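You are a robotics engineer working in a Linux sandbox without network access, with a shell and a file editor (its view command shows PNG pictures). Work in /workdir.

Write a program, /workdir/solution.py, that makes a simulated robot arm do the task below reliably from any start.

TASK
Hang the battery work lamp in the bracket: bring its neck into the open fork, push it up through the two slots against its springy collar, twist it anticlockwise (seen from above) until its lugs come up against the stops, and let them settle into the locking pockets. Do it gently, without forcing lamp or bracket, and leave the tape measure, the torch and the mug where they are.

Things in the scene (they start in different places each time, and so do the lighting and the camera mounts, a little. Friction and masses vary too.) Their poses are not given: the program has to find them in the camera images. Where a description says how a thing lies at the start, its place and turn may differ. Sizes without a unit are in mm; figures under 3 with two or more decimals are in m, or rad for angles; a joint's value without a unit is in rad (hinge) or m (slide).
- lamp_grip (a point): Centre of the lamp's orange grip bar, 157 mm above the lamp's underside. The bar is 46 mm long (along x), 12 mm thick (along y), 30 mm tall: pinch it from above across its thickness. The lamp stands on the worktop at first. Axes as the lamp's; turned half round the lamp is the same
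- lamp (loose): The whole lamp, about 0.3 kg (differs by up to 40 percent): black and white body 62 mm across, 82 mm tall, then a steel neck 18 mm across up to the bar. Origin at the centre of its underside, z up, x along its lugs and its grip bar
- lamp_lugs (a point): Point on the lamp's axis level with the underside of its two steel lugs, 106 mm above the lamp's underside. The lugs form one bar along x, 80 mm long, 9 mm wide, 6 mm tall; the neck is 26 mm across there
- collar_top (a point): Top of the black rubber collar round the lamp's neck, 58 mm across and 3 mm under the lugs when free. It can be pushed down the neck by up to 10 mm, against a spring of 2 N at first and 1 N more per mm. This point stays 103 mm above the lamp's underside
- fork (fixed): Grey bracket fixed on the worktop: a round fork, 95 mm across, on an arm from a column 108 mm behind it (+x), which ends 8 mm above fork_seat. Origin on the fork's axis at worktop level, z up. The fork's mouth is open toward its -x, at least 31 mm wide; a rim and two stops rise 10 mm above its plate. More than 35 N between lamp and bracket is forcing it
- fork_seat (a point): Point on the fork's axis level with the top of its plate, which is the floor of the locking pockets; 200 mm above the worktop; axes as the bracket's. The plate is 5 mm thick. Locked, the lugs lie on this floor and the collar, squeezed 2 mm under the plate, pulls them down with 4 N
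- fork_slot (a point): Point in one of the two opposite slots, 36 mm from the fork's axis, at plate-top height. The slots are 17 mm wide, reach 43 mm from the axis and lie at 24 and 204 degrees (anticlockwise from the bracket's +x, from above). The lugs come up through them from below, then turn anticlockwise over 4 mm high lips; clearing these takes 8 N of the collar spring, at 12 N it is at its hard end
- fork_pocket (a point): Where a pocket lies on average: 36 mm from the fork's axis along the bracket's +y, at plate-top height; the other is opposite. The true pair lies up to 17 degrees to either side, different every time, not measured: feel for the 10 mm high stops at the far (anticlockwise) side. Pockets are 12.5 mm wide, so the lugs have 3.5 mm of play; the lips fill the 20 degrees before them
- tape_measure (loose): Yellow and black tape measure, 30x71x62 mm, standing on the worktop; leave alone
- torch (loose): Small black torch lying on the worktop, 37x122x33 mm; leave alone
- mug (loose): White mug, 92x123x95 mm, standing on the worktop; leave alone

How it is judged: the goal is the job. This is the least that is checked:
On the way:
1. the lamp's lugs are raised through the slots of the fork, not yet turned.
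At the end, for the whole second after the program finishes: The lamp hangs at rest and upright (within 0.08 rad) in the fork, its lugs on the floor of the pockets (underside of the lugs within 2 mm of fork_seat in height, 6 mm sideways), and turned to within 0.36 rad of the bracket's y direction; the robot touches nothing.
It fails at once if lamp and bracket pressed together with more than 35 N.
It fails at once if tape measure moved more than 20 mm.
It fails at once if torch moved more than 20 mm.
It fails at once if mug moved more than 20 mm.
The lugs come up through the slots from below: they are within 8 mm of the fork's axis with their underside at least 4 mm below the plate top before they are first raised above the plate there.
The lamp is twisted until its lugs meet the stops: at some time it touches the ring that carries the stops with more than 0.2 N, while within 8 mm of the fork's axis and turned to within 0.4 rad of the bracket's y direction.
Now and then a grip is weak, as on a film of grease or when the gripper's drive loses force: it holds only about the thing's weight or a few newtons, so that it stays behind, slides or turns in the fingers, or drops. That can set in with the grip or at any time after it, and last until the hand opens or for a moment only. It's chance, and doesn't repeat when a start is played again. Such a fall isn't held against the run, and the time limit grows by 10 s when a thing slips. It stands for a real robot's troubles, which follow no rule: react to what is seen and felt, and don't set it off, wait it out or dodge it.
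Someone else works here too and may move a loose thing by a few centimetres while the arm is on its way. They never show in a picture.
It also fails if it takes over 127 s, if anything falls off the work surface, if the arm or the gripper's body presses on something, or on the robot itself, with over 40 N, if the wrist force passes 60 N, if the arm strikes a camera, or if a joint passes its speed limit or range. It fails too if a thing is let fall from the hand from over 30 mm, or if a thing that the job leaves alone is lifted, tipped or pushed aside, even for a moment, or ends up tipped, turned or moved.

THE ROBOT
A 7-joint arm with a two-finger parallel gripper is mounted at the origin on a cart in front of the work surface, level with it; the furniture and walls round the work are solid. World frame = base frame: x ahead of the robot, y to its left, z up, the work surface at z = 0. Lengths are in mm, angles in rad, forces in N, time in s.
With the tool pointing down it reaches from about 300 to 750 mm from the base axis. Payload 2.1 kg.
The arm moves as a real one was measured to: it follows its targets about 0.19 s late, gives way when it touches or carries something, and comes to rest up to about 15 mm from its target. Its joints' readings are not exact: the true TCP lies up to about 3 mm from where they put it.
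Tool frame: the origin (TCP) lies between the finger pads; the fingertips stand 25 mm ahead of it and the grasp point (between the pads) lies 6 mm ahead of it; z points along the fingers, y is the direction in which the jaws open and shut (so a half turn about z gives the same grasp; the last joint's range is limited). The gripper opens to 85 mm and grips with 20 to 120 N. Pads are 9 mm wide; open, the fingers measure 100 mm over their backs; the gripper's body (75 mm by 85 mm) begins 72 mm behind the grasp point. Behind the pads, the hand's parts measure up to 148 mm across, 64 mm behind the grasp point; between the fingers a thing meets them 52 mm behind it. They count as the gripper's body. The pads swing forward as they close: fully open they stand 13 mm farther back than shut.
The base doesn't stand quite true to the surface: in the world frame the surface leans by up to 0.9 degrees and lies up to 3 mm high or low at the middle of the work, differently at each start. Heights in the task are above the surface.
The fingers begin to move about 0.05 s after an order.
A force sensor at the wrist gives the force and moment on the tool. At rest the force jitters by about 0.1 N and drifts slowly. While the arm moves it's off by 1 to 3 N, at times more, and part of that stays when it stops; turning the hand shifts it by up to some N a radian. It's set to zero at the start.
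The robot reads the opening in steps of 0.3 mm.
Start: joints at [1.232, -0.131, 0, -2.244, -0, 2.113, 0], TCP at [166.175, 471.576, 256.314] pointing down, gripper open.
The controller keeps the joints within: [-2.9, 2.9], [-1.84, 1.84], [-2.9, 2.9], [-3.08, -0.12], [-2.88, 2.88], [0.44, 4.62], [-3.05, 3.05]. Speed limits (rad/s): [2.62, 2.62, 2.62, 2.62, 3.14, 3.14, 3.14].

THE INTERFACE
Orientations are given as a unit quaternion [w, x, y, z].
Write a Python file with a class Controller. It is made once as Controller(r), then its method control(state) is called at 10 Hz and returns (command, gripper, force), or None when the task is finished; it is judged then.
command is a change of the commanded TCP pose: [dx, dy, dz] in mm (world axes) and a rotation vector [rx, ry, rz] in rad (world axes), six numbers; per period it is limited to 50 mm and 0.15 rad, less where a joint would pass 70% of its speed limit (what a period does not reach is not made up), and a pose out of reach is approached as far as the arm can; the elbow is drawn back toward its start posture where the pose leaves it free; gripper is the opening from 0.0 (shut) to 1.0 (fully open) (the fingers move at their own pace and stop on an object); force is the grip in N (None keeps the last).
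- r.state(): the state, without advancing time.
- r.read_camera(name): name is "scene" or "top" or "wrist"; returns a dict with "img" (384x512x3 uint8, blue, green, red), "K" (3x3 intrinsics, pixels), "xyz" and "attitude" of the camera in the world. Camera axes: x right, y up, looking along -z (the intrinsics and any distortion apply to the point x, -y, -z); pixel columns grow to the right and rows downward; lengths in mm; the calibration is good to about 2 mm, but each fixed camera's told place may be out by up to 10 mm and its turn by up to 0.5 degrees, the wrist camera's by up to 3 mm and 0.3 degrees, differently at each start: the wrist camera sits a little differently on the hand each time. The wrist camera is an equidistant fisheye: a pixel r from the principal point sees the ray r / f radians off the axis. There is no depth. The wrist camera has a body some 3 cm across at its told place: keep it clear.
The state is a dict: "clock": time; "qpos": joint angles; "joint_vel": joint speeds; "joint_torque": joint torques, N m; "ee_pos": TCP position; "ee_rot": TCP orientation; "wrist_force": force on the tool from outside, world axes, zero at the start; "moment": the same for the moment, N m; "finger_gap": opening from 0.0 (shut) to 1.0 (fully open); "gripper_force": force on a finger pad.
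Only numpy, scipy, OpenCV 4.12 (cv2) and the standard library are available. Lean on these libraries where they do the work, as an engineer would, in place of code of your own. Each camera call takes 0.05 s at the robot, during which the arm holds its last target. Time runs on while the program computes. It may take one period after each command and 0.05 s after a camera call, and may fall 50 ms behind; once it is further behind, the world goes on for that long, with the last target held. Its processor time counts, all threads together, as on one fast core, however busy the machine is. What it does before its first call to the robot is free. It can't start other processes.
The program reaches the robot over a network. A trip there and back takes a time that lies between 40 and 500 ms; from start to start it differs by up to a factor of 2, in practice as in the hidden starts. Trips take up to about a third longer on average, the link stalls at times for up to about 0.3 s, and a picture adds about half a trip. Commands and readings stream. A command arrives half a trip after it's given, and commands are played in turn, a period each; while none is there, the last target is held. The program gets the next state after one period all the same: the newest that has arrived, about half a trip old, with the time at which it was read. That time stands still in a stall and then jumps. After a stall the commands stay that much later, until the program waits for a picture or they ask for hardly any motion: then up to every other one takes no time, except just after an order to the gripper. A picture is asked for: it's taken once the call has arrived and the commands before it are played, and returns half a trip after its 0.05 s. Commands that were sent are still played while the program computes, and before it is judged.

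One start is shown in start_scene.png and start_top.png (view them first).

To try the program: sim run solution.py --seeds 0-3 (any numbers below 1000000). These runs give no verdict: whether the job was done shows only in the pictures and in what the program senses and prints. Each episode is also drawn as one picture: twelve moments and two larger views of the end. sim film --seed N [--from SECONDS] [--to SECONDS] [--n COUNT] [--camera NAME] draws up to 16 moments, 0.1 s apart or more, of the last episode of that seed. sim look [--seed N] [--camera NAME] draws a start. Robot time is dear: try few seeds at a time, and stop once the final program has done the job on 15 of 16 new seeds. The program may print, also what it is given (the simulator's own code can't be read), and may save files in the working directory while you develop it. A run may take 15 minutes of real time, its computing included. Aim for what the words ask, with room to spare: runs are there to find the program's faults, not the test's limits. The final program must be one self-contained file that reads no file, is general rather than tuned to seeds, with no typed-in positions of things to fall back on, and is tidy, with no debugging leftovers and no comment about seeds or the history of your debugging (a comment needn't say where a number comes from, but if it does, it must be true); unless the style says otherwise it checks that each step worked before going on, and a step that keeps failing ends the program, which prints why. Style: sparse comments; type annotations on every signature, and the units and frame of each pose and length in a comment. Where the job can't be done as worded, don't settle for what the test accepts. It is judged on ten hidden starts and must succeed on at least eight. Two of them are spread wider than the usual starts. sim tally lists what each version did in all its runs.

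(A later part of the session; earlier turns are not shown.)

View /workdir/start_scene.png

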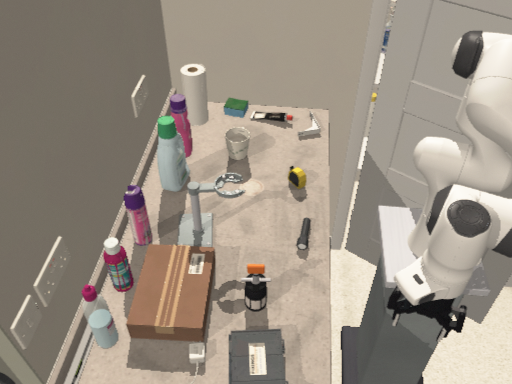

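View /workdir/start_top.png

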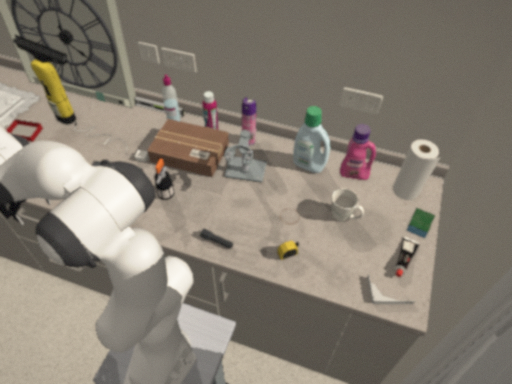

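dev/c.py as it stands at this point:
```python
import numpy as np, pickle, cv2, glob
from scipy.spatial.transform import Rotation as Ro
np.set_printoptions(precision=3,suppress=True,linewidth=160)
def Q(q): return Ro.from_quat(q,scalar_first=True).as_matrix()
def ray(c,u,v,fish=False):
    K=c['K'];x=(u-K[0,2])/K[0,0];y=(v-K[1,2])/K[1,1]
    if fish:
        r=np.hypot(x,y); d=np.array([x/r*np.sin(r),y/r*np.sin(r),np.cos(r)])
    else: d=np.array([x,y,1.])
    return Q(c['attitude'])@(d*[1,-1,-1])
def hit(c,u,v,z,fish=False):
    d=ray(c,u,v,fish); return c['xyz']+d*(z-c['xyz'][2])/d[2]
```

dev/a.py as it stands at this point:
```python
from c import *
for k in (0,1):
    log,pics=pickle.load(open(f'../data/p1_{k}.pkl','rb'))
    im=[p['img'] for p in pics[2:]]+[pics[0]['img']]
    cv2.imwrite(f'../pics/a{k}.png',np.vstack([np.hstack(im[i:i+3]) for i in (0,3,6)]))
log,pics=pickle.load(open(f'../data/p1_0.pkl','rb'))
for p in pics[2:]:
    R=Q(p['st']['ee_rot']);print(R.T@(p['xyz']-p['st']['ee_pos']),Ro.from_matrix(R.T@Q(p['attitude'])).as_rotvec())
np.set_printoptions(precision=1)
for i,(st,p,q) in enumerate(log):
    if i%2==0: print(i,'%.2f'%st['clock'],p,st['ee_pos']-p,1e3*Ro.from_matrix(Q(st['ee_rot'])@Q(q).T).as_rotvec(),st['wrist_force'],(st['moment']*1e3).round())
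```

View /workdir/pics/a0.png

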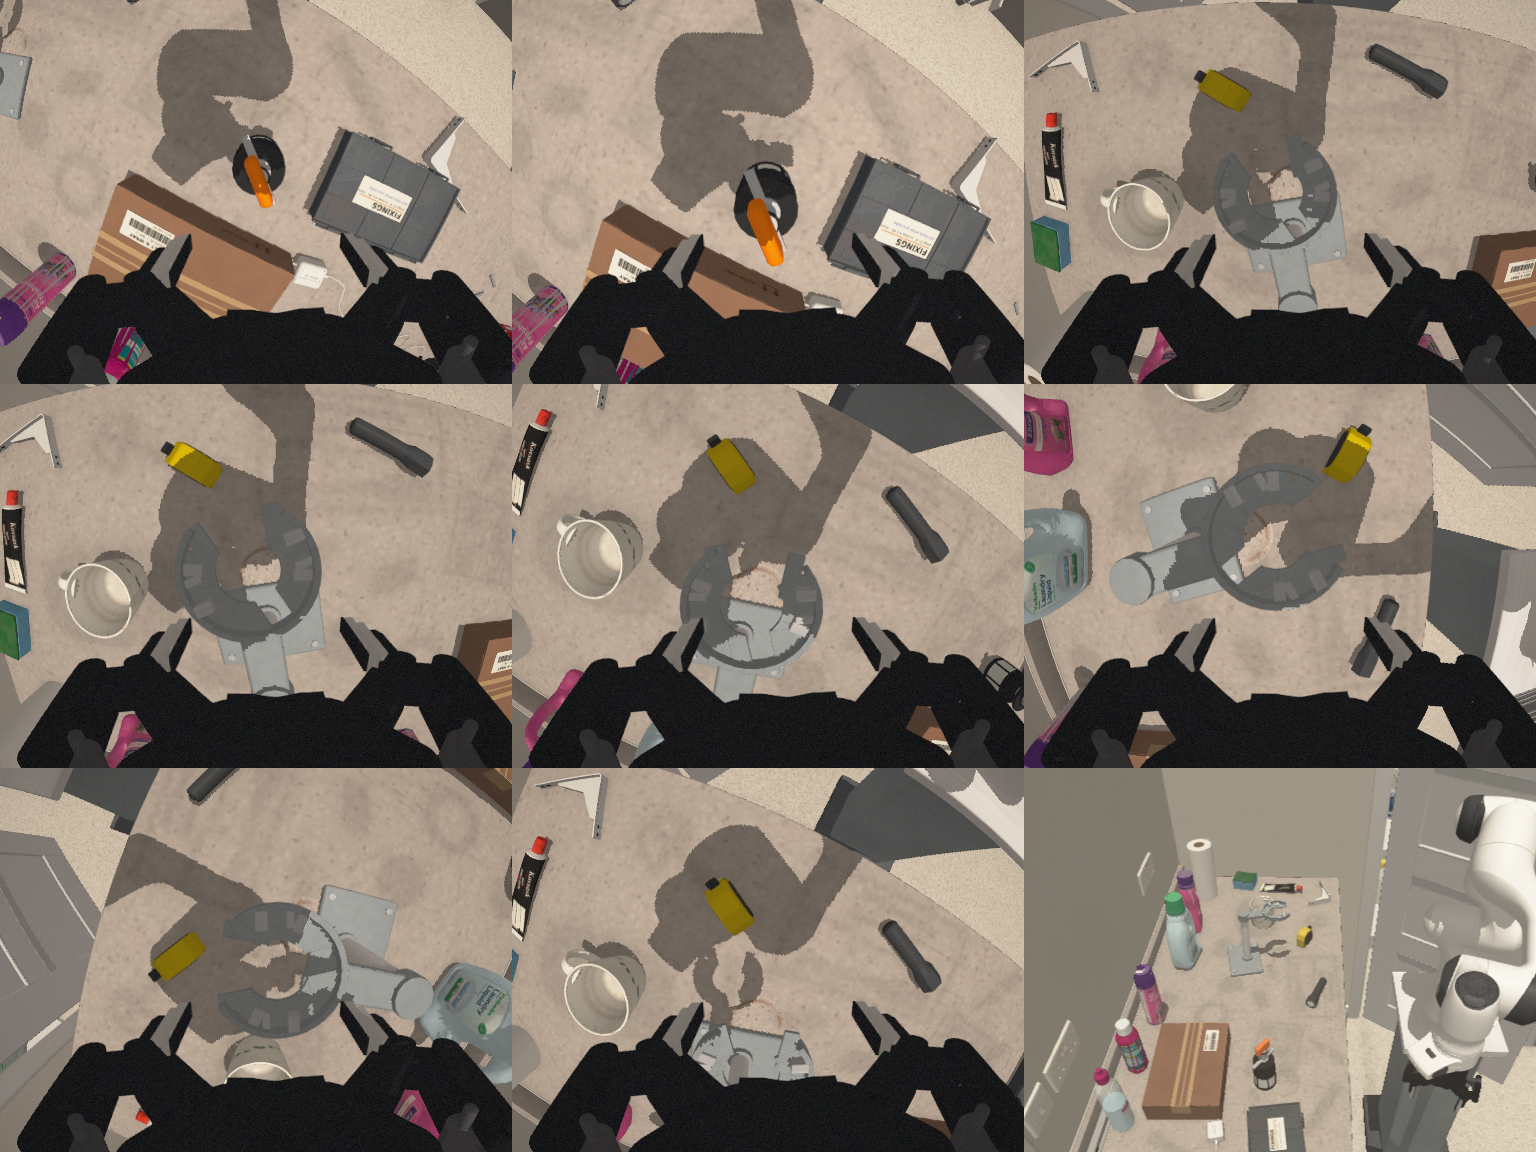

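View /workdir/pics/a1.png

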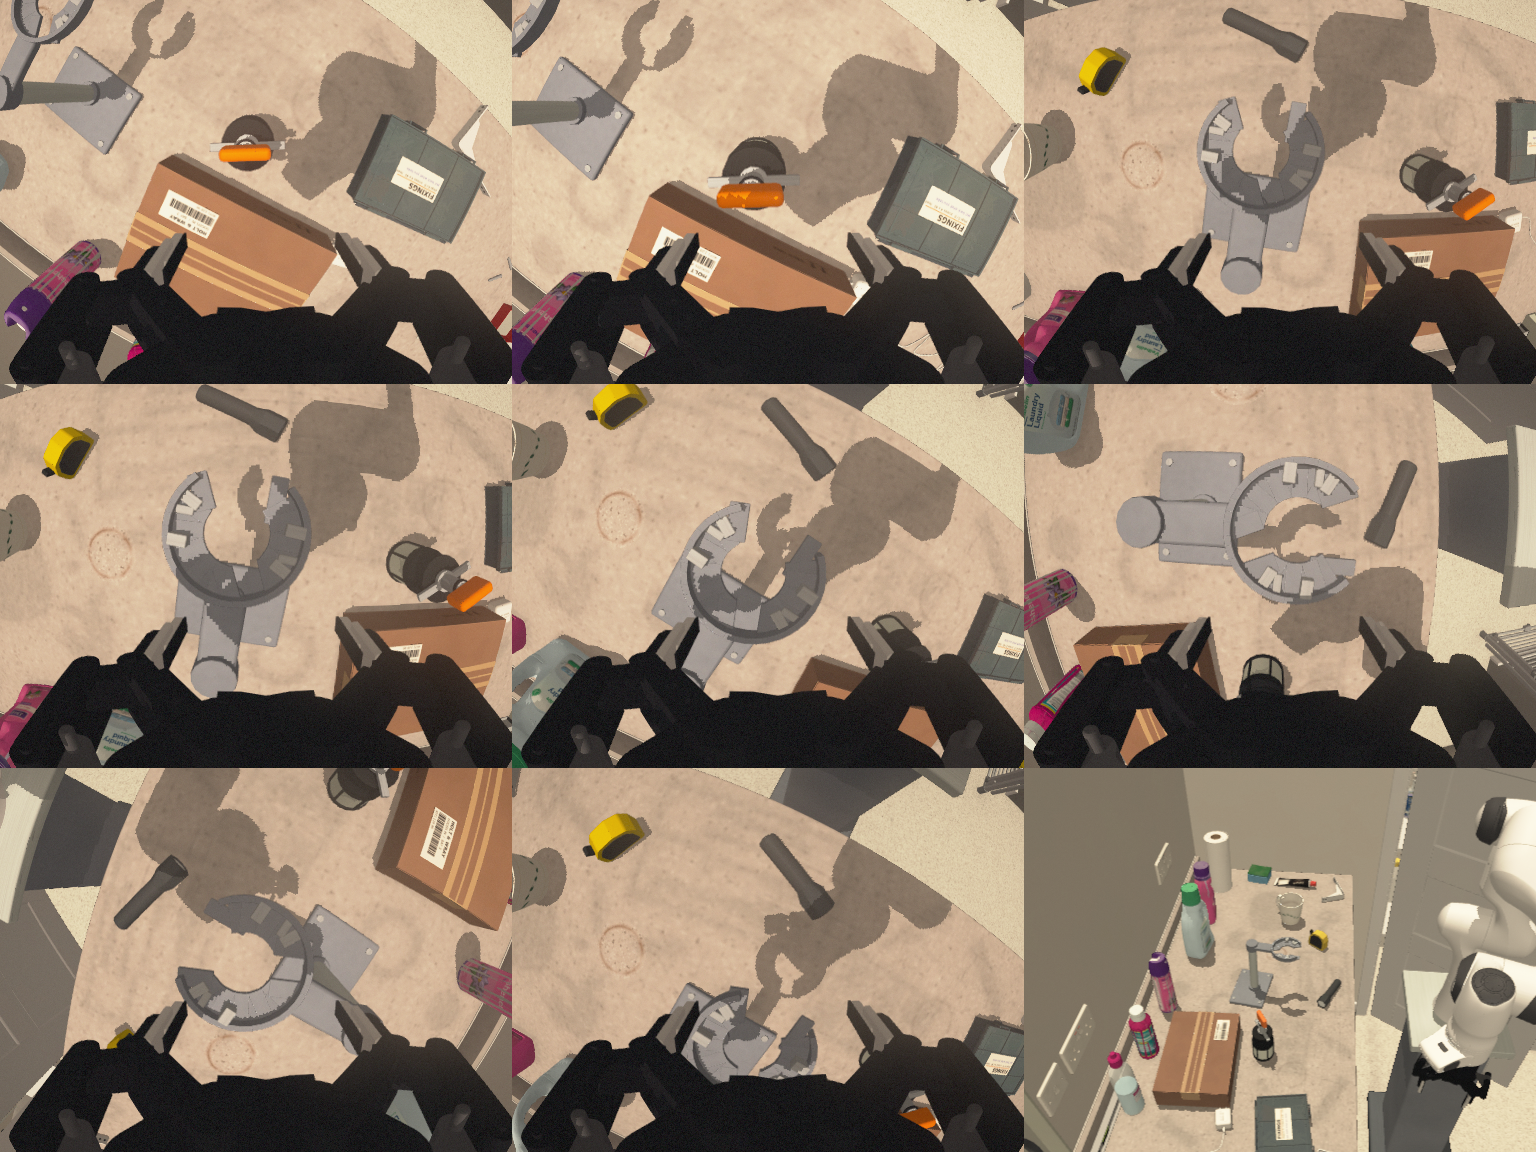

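```bash
cd /workdir/dev; cat >> c.py <<'E'
def proj(c,P,fish=True):
    d=((np.asarray(P)-c['xyz'])@Q(c['attitude']))*[1,-1,-1];K=c['K']
    r=np.hypot(d[...,0],d[...,1])+1e-9
    s=np.arctan2(r,d[...,2])/r if fish else 1/d[...,2]
    return d[...,:2]*s[...,None]*K[0,0]+K[:2,2]
DH=[(0,.333,0),(0,0,-1),(0,.316,1),(.0825,0,1),(-.0825,.384,-1),(0,0,1),(.088,.107,1)]
def fk(q,tool=0.,yaw=0.):
    T=np.eye(4);Z=[];O=[]
    for (a,d,al),t in zip(DH,q):
        ca,sa=np.cos(al*np.pi/2),np.sin(al*np.pi/2);c,s=np.cos(t),np.sin(t)
        T=T@np.array([[c,-s,0,a],[s*ca,c*ca,-sa,-d*sa],[s*sa,c*sa,ca,d*ca],[0,0,0,1]]);Z.append(T[:3,2]);O.append(T[:3,3])
    p=T[:3,3]+tool*T[:3,2];Z=np.array(Z);O=np.array(O)
    return p,T[:3,:3]@Ro.from_euler('z',yaw).as_matrix(),np.vstack([np.cross(Z,p-O).T,Z.T])
def plot(series,fn,W=1500,H=170):
    out=[];cols=[(200,0,0),(0,150,0),(0,0,220),(0,140,200),(150,0,150),(90,90,90)]
    for name,t,Y in series:
        Y=np.asarray(Y,float).reshape(len(t),-1);im=np.full((H,W,3),255,np.uint8);lo,hi=np.nanmin(Y),np.nanmax(Y)+1e-9
        X=lambda t_:(np.asarray(t_)-t[0])/(t[-1]-t[0])*(W-1);yy=lambda y:H-5-(y-lo)/(hi-lo)*(H-10)
        for k in range(int(t[0])+1,int(t[-1])+1):
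            cv2.line(im,(int(X(k)),0),(int(X(k)),H),(235,235,235))
            if k%2==0: cv2.putText(im,str(k),(int(X(k)),H-3),0,.35,(90,90,90))
        cv2.line(im,(0,int(yy(0))),(W,int(yy(0))),(180,180,180));cv2.line(im,(0,0),(W,0),(0,0,0))
        for j in range(Y.shape[1]): cv2.polylines(im,[np.c_[X(t),yy(Y[:,j])].astype(np.int32)],False,cols[j%6],1,cv2.LINE_AA)
        cv2.putText(im,'%s [%.3g, %.3g]'%(name,lo,hi),(4,14),0,.5,(0,0,0));out.append(im)
    cv2.imwrite(fn,np.vstack(out))
E
cat > a.py <<'E'
from c import *
log,pics=pickle.load(open(f'../data/p1_0.pkl','rb'))
for i in (0,100,200):
    st=log[i][0];p,R,J=fk(st['qpos']);print(R.T@(st['ee_pos']-p*1e3),Ro.from_matrix(R.T@Q(st['ee_rot'])).as_rotvec(),st['qpos'])
tool=(R.T@(st['ee_pos']-p*1e3))[2]/1e3;yaw=Ro.from_matrix(R.T@Q(st['ee_rot'])).as_rotvec()[2]
q0=log[0][0]['qpos'];qd=q0.copy();QD=[]
for st,pc,qc in log:
    for _ in range(5):
        p,R,J=fk(qd,tool,yaw);Ji=np.linalg.pinv(J)
        qd=qd+Ji@np.r_[pc/1e3-p,Ro.from_matrix(Q(qc)@R.T).as_rotvec()]+(np.eye(7)-Ji@J)@(q0-qd)*.1
    QD.append(qd)
QD=np.array(QD);q=np.array([l[0]['qpos'] for l in log]);t=np.arange(len(q))*.1
s=slice(205,None)
plot([('q%d'%(j+1),t[s],np.c_[QD[s,j],q[s,j]]) for j in range(7)]+[('q3 all',t,np.c_[QD[:,2],q[:,2]])],'../pics/a.png',H=130)
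out=[]
for k,F,ids in ((0,(529,-214),(5,7,8)),(1,(549,7),(4,5,7))):
    log,pics=pickle.load(open(f'../data/p1_{k}.pkl','rb'));row=[];row2=[]
    for i in ids:
        X,Y=np.meshgrid(np.arange(-70,140,1/3),np.arange(65,-65,-1/3))
        uv=proj(pics[i],np.dstack([X+F[0],Y+F[1],X*0+203])).astype(np.float32)
        im=cv2.remap(pics[i]['img'],uv,None,cv2.INTER_CUBIC);row.append(im)
        f=im.astype(float)+3;ch=np.log(f[...,2]/f[...,0]);row2.append(cv2.cvtColor(np.clip(100+ch*400,0,255).astype(np.uint8),8))
    out+=[np.hstack(row),np.hstack(row2)]
cv2.imwrite('../pics/b.png',np.vstack(out))
E
python3 a.py
```

View /workdir/pics/a.png

View /workdir/pics/b.png

```text
[ -0.     -0.    166.426] [ 0. -0.  0.] [ 1.232 -0.129  0.    -2.245 -0.     2.113  0.   ]
[ -0.     -0.    166.426] [0. 0. 0.] [-0.226  0.184 -0.139 -1.865  0.02   2.036 -0.394]
[  0.     -0.    166.426] [0. 0. 0.] [-0.423  0.014 -0.042 -2.08   0.013  2.073 -0.515]
```

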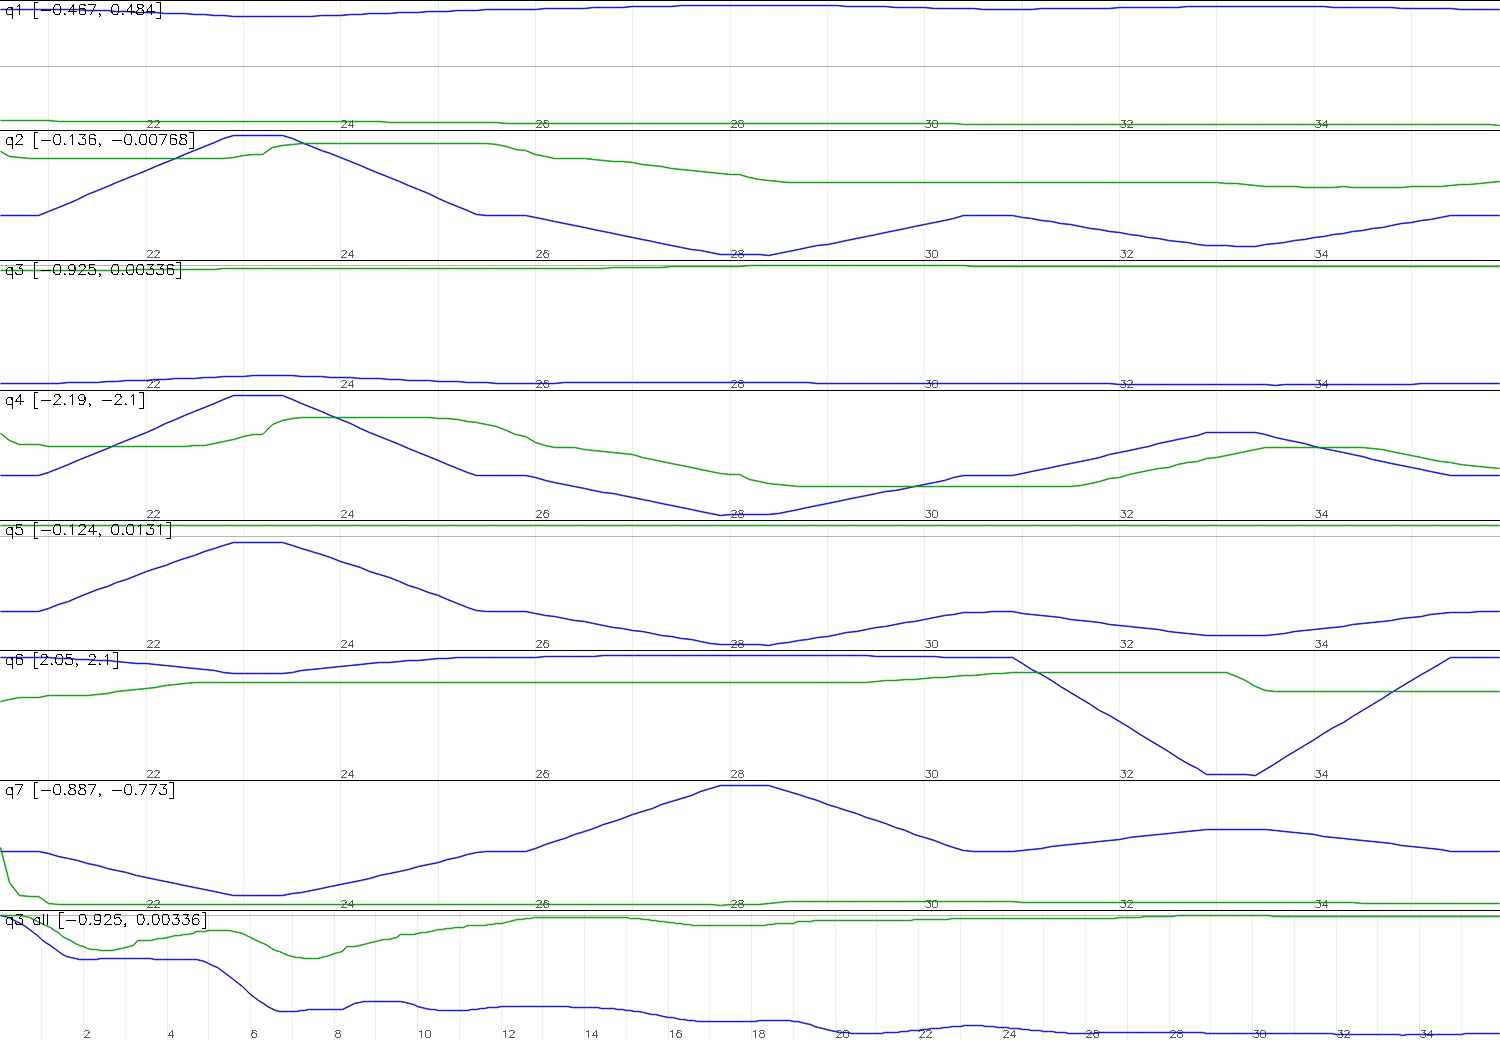

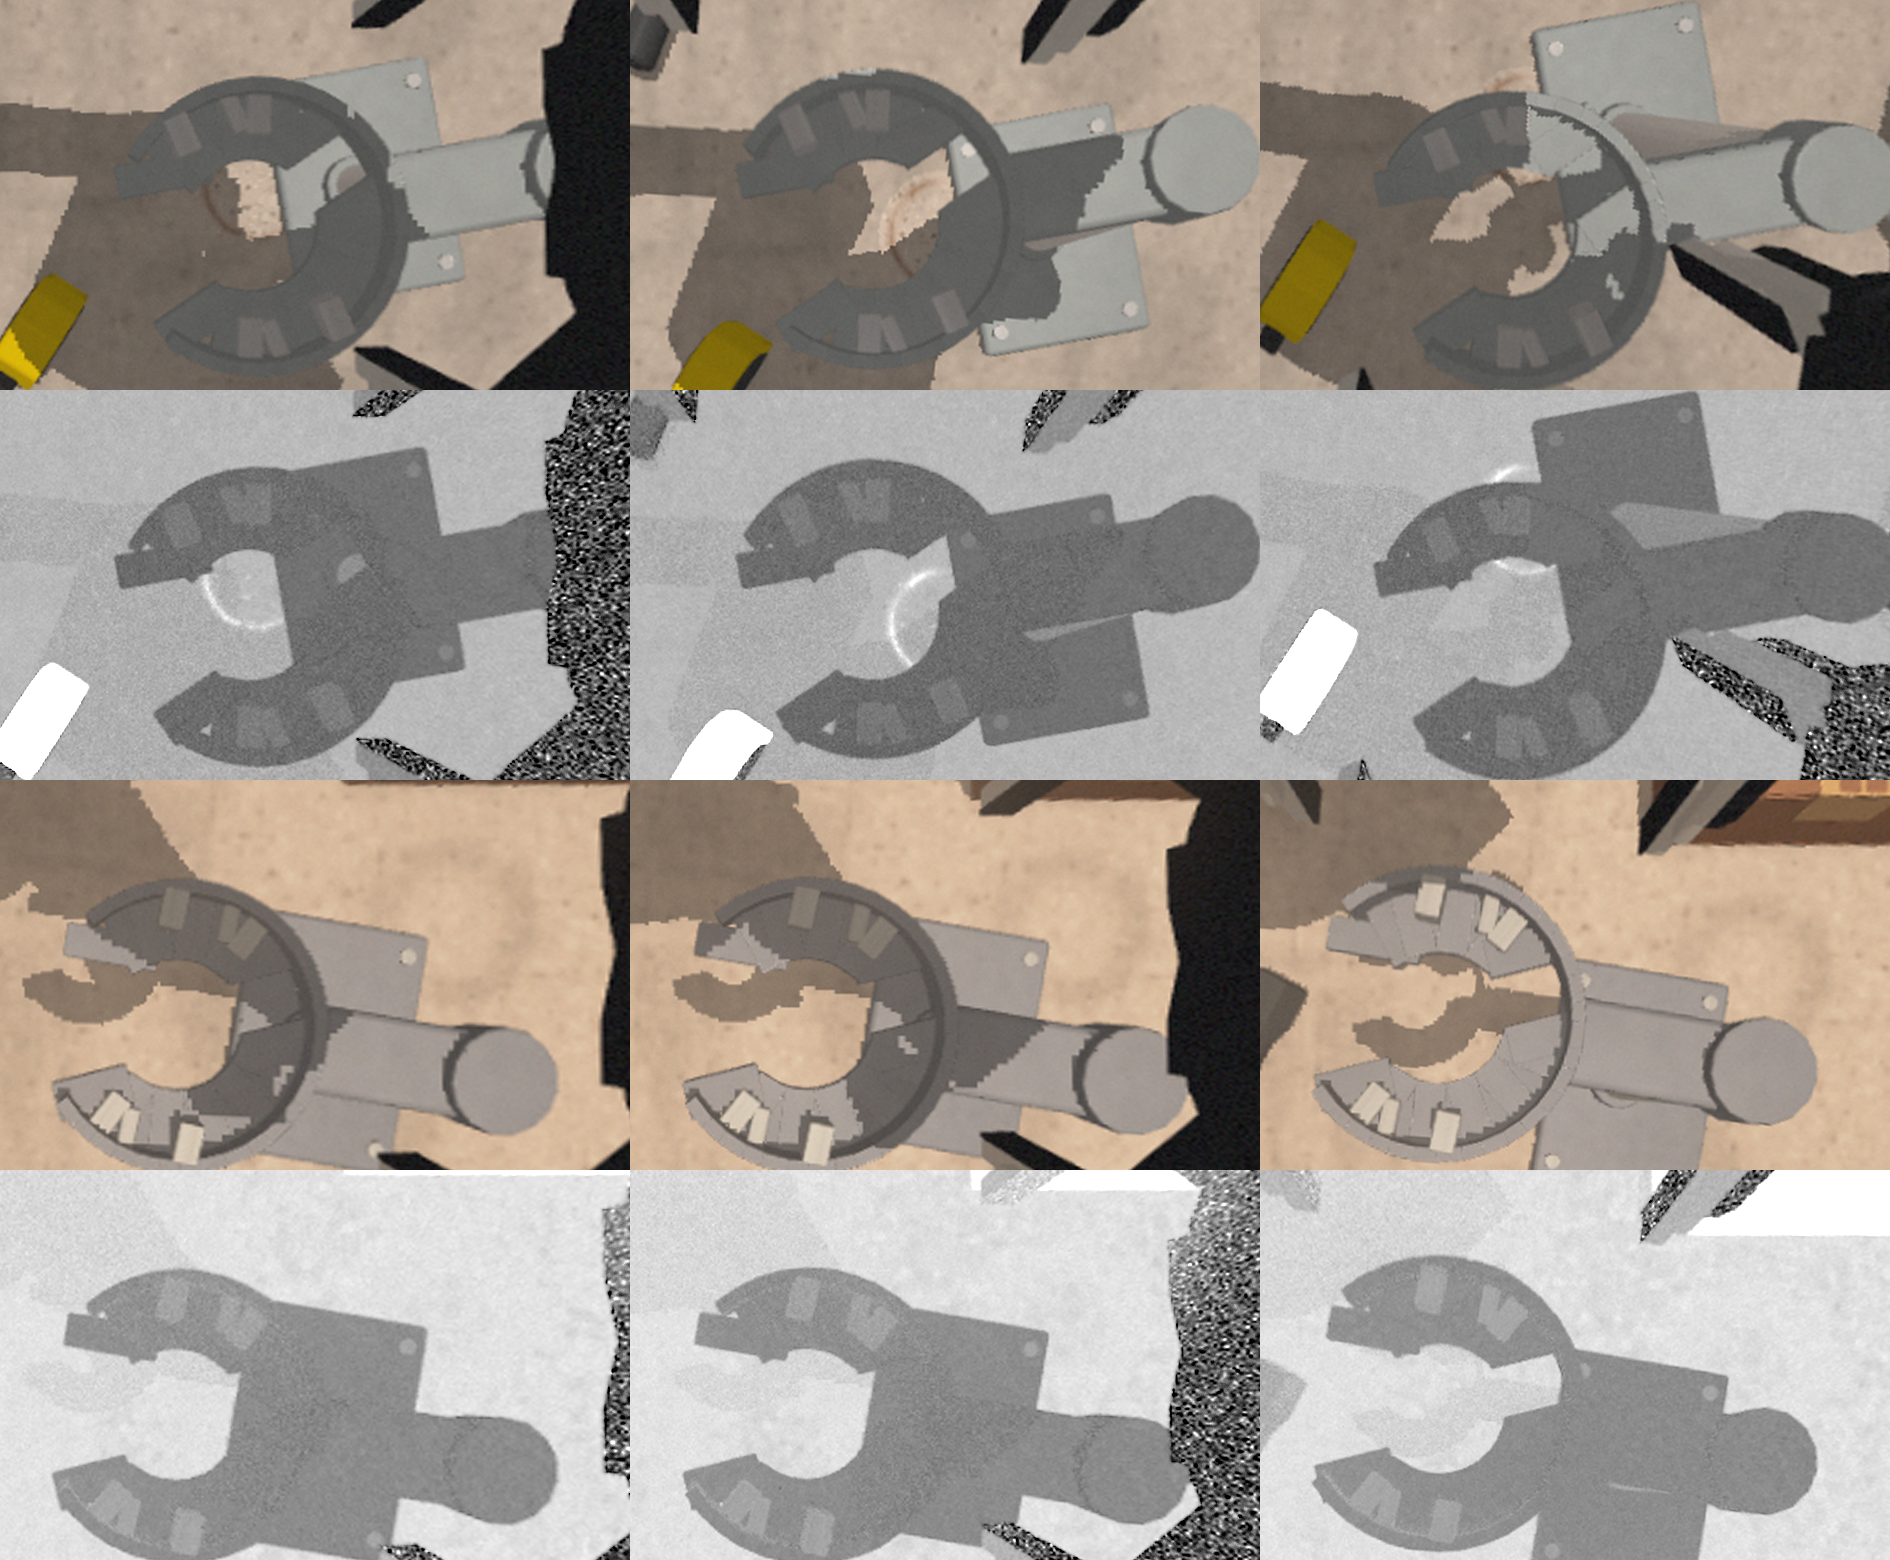

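```bash
cd /workdir/dev; which gcc cc g++ clang; cat > a.py <<'E'
from c import *
tool=.166426
log,pics=pickle.load(open(f'../data/p1_0.pkl','rb'))
q=np.array([l[0]['qpos'] for l in log]);t=np.array([l[0]['clock'] for l in log]);tau=np.array([l[0]['joint_torque'] for l in log]);v=np.array([l[0]['joint_vel'] for l in log])
s=slice(211,None)
Kq=np.diag([40,30,50,25,35,25,10.]);
E=[];T=[];T2=[]
for i in range(len(log)):
    st=log[i][0];_,pc,qc=log[max(i-3,0)]
    p,R,J=fk(q[i],tool);e=np.r_[pc/1e3-p,Ro.from_matrix(Q(qc)@R.T).as_rotvec()]
    dq=np.linalg.solve(np.vstack([J,np.eye(7)[2]]),np.r_[e,-q[i,2]*.5]);T.append(Kq@dq+J.T@(e*[400,400,400,15,15,15]));T2.append(Kq@dq+J.T@(e*[750,750,750,15,15,15]))
T=np.array(T);T2=np.array(T2)
plot([('q%d'%(j+1),t[s],np.c_[T[s,j],T2[s,j],np.gradient(q[s,j])*300,tau[s,j]-tau[s,j].mean()]) for j in range(7)],'../pics/a.png',H=160)
E
python3 a.py
```

View /workdir/pics/a.png

```text
which: no gcc in (/usr/local/sbin:/usr/local/bin:/usr/sbin:/usr/bin:/sbin:/bin)
which: no cc in (/usr/local/sbin:/usr/local/bin:/usr/sbin:/usr/bin:/sbin:/bin)
which: no g++ in (/usr/local/sbin:/usr/local/bin:/usr/sbin:/usr/bin:/sbin:/bin)
which: no clang in (/usr/local/sbin:/usr/local/bin:/usr/sbin:/usr/bin:/sbin:/bin)
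```

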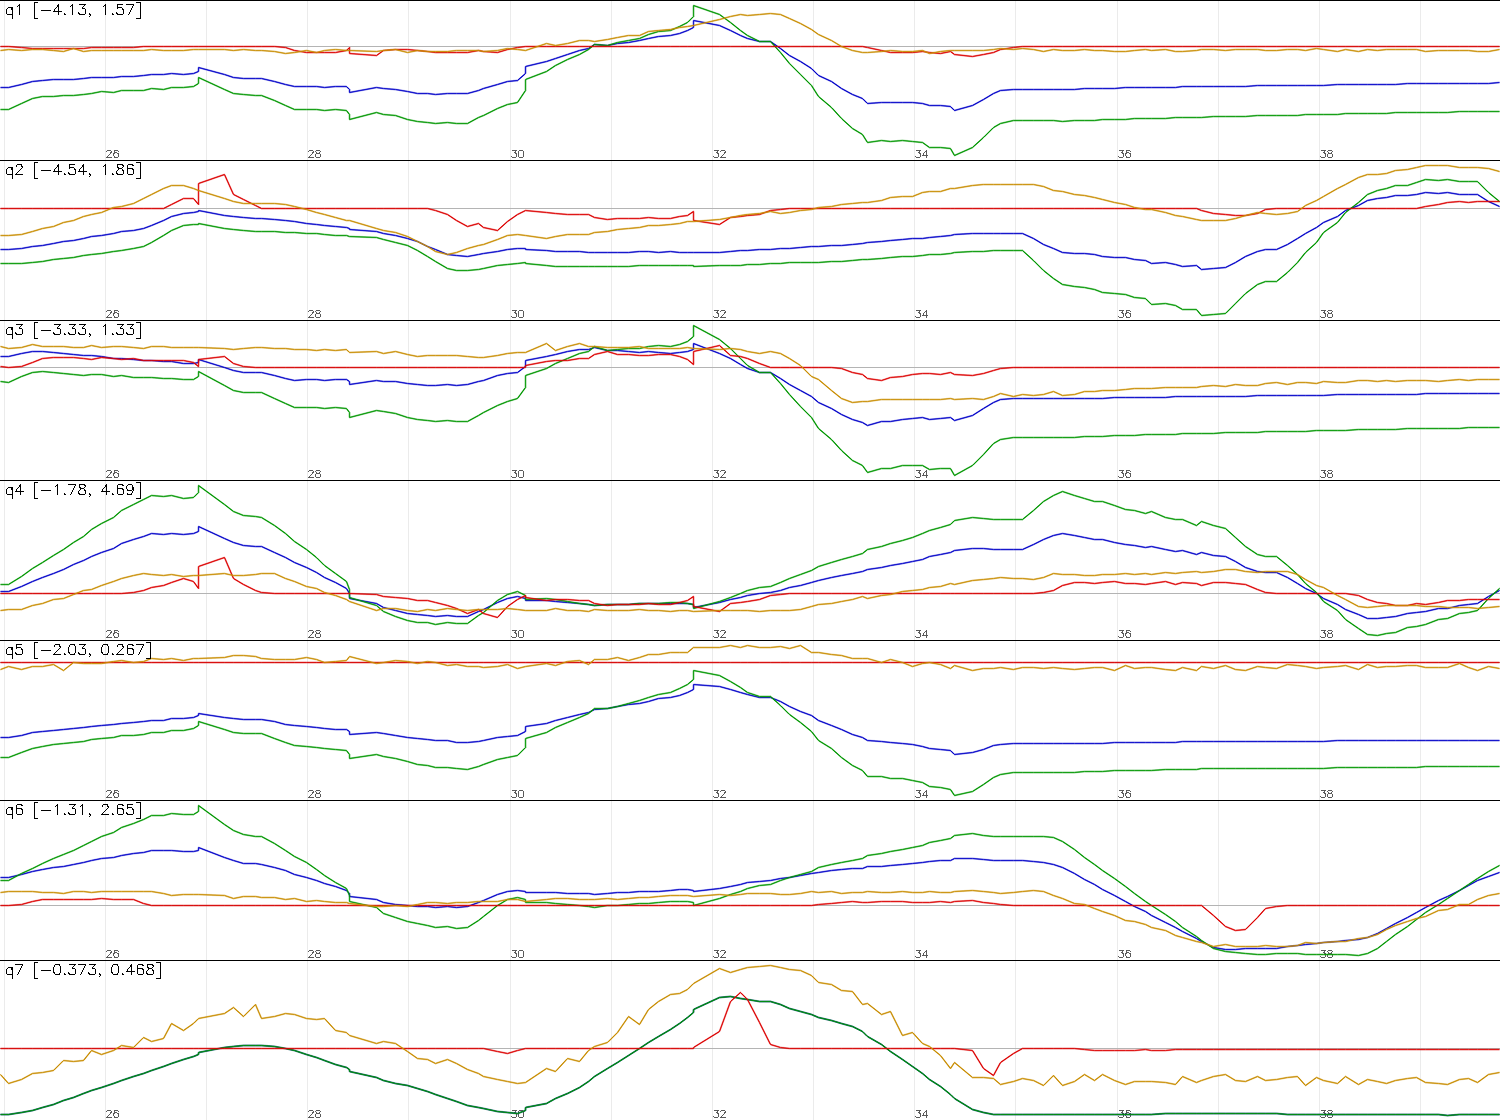

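```bash
cd /workdir/dev; cat > a.py <<'E'
from c import *
from scipy.optimize import least_squares
tool=.166426
def targets(log,g,off):
    q0=np.array([1.232,-.131,0,-2.244,0,2.113,0]);qd=q0.copy();QD=[]
    p0,R0,_=fk(q0,tool);dp=(p0*1e3-log[0][0]['ee_pos'])*off;dR=R0@Q(log[0][0]['ee_rot']).T if off else np.eye(3)
    for st,pc,qc in log:
        q3=qd[2]
        for k in range(3):
            p,R,J=fk(qd,tool);Ji=np.linalg.pinv(J)
            qd=qd+Ji@np.r_[(pc+dp)/1e3-p,Ro.from_matrix(Q(qc)@Q(log[0][0]['ee_rot']).T@dR@Q(log[0][0]['ee_rot'])@R.T).as_rotvec()]
            if k==0: qd=qd+(np.eye(7)-Ji@J)[:,2]*-q3*g
        QD.append(qd)
    return np.array(QD)
log,pics=pickle.load(open(f'../data/p1_0.pkl','rb'))
q=np.array([l[0]['qpos'] for l in log]);t=np.array([l[0]['clock'] for l in log]);tau=np.array([l[0]['joint_torque'] for l in log]);v=np.array([l[0]['joint_vel'] for l in log])
for g in (.03,.05,.07,.1,.15,.2): print(g,np.std(targets(log,g,1)[:-4,2]-q[4:,2]))
g=min((.03,.05,.07,.1,.15,.2),key=lambda g:np.std(targets(log,g,1)[:-4,2]-q[4:,2]))
QD=targets(log,g,1)
n=np.arange(211,len(t));tc=np.median(t[n]-n*.1)+n*.1+.3
E=np.array([np.interp(t[n],tc,QD[n,j]) for j in range(7)]).T-q[n]
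for j in range(7):
    A=np.c_[E[:,j],q[n]-q[n].mean(0),np.ones(len(n))][:,[0,2,3,4,6,8]];c=np.linalg.lstsq(A,tau[n,j])[0];print(j+1,c[0],np.std(A@c-tau[n,j]))
plot([('q%d'%(j+1),t[n],np.c_[E[:,j]*1e3,v[n,j]*300,(q[n,j]-q[n,j].mean())*1e3]) for j in range(7)],'../pics/a.png',H=160)
E
python3 a.py
```

View /workdir/pics/a.png

```text
0.03 0.059774099737972555
0.05 0.025192686058315
0.07 0.011781119882350697
0.1 0.026220170465847167
0.15 0.04496907582746314
0.2 0.05565045246159151
1 149.58857285339332 0.1273949223832437
2 54.234608085662764 0.26995092139881427
3 97.85230286444319 0.1309651912040162
4 31.452405486818307 0.19479987359135398
5 177.50328162174793 0.041853650931541364
6 18.859687571446717 0.11286992270313446
7 17.380349995153445 0.043686789847088826
```

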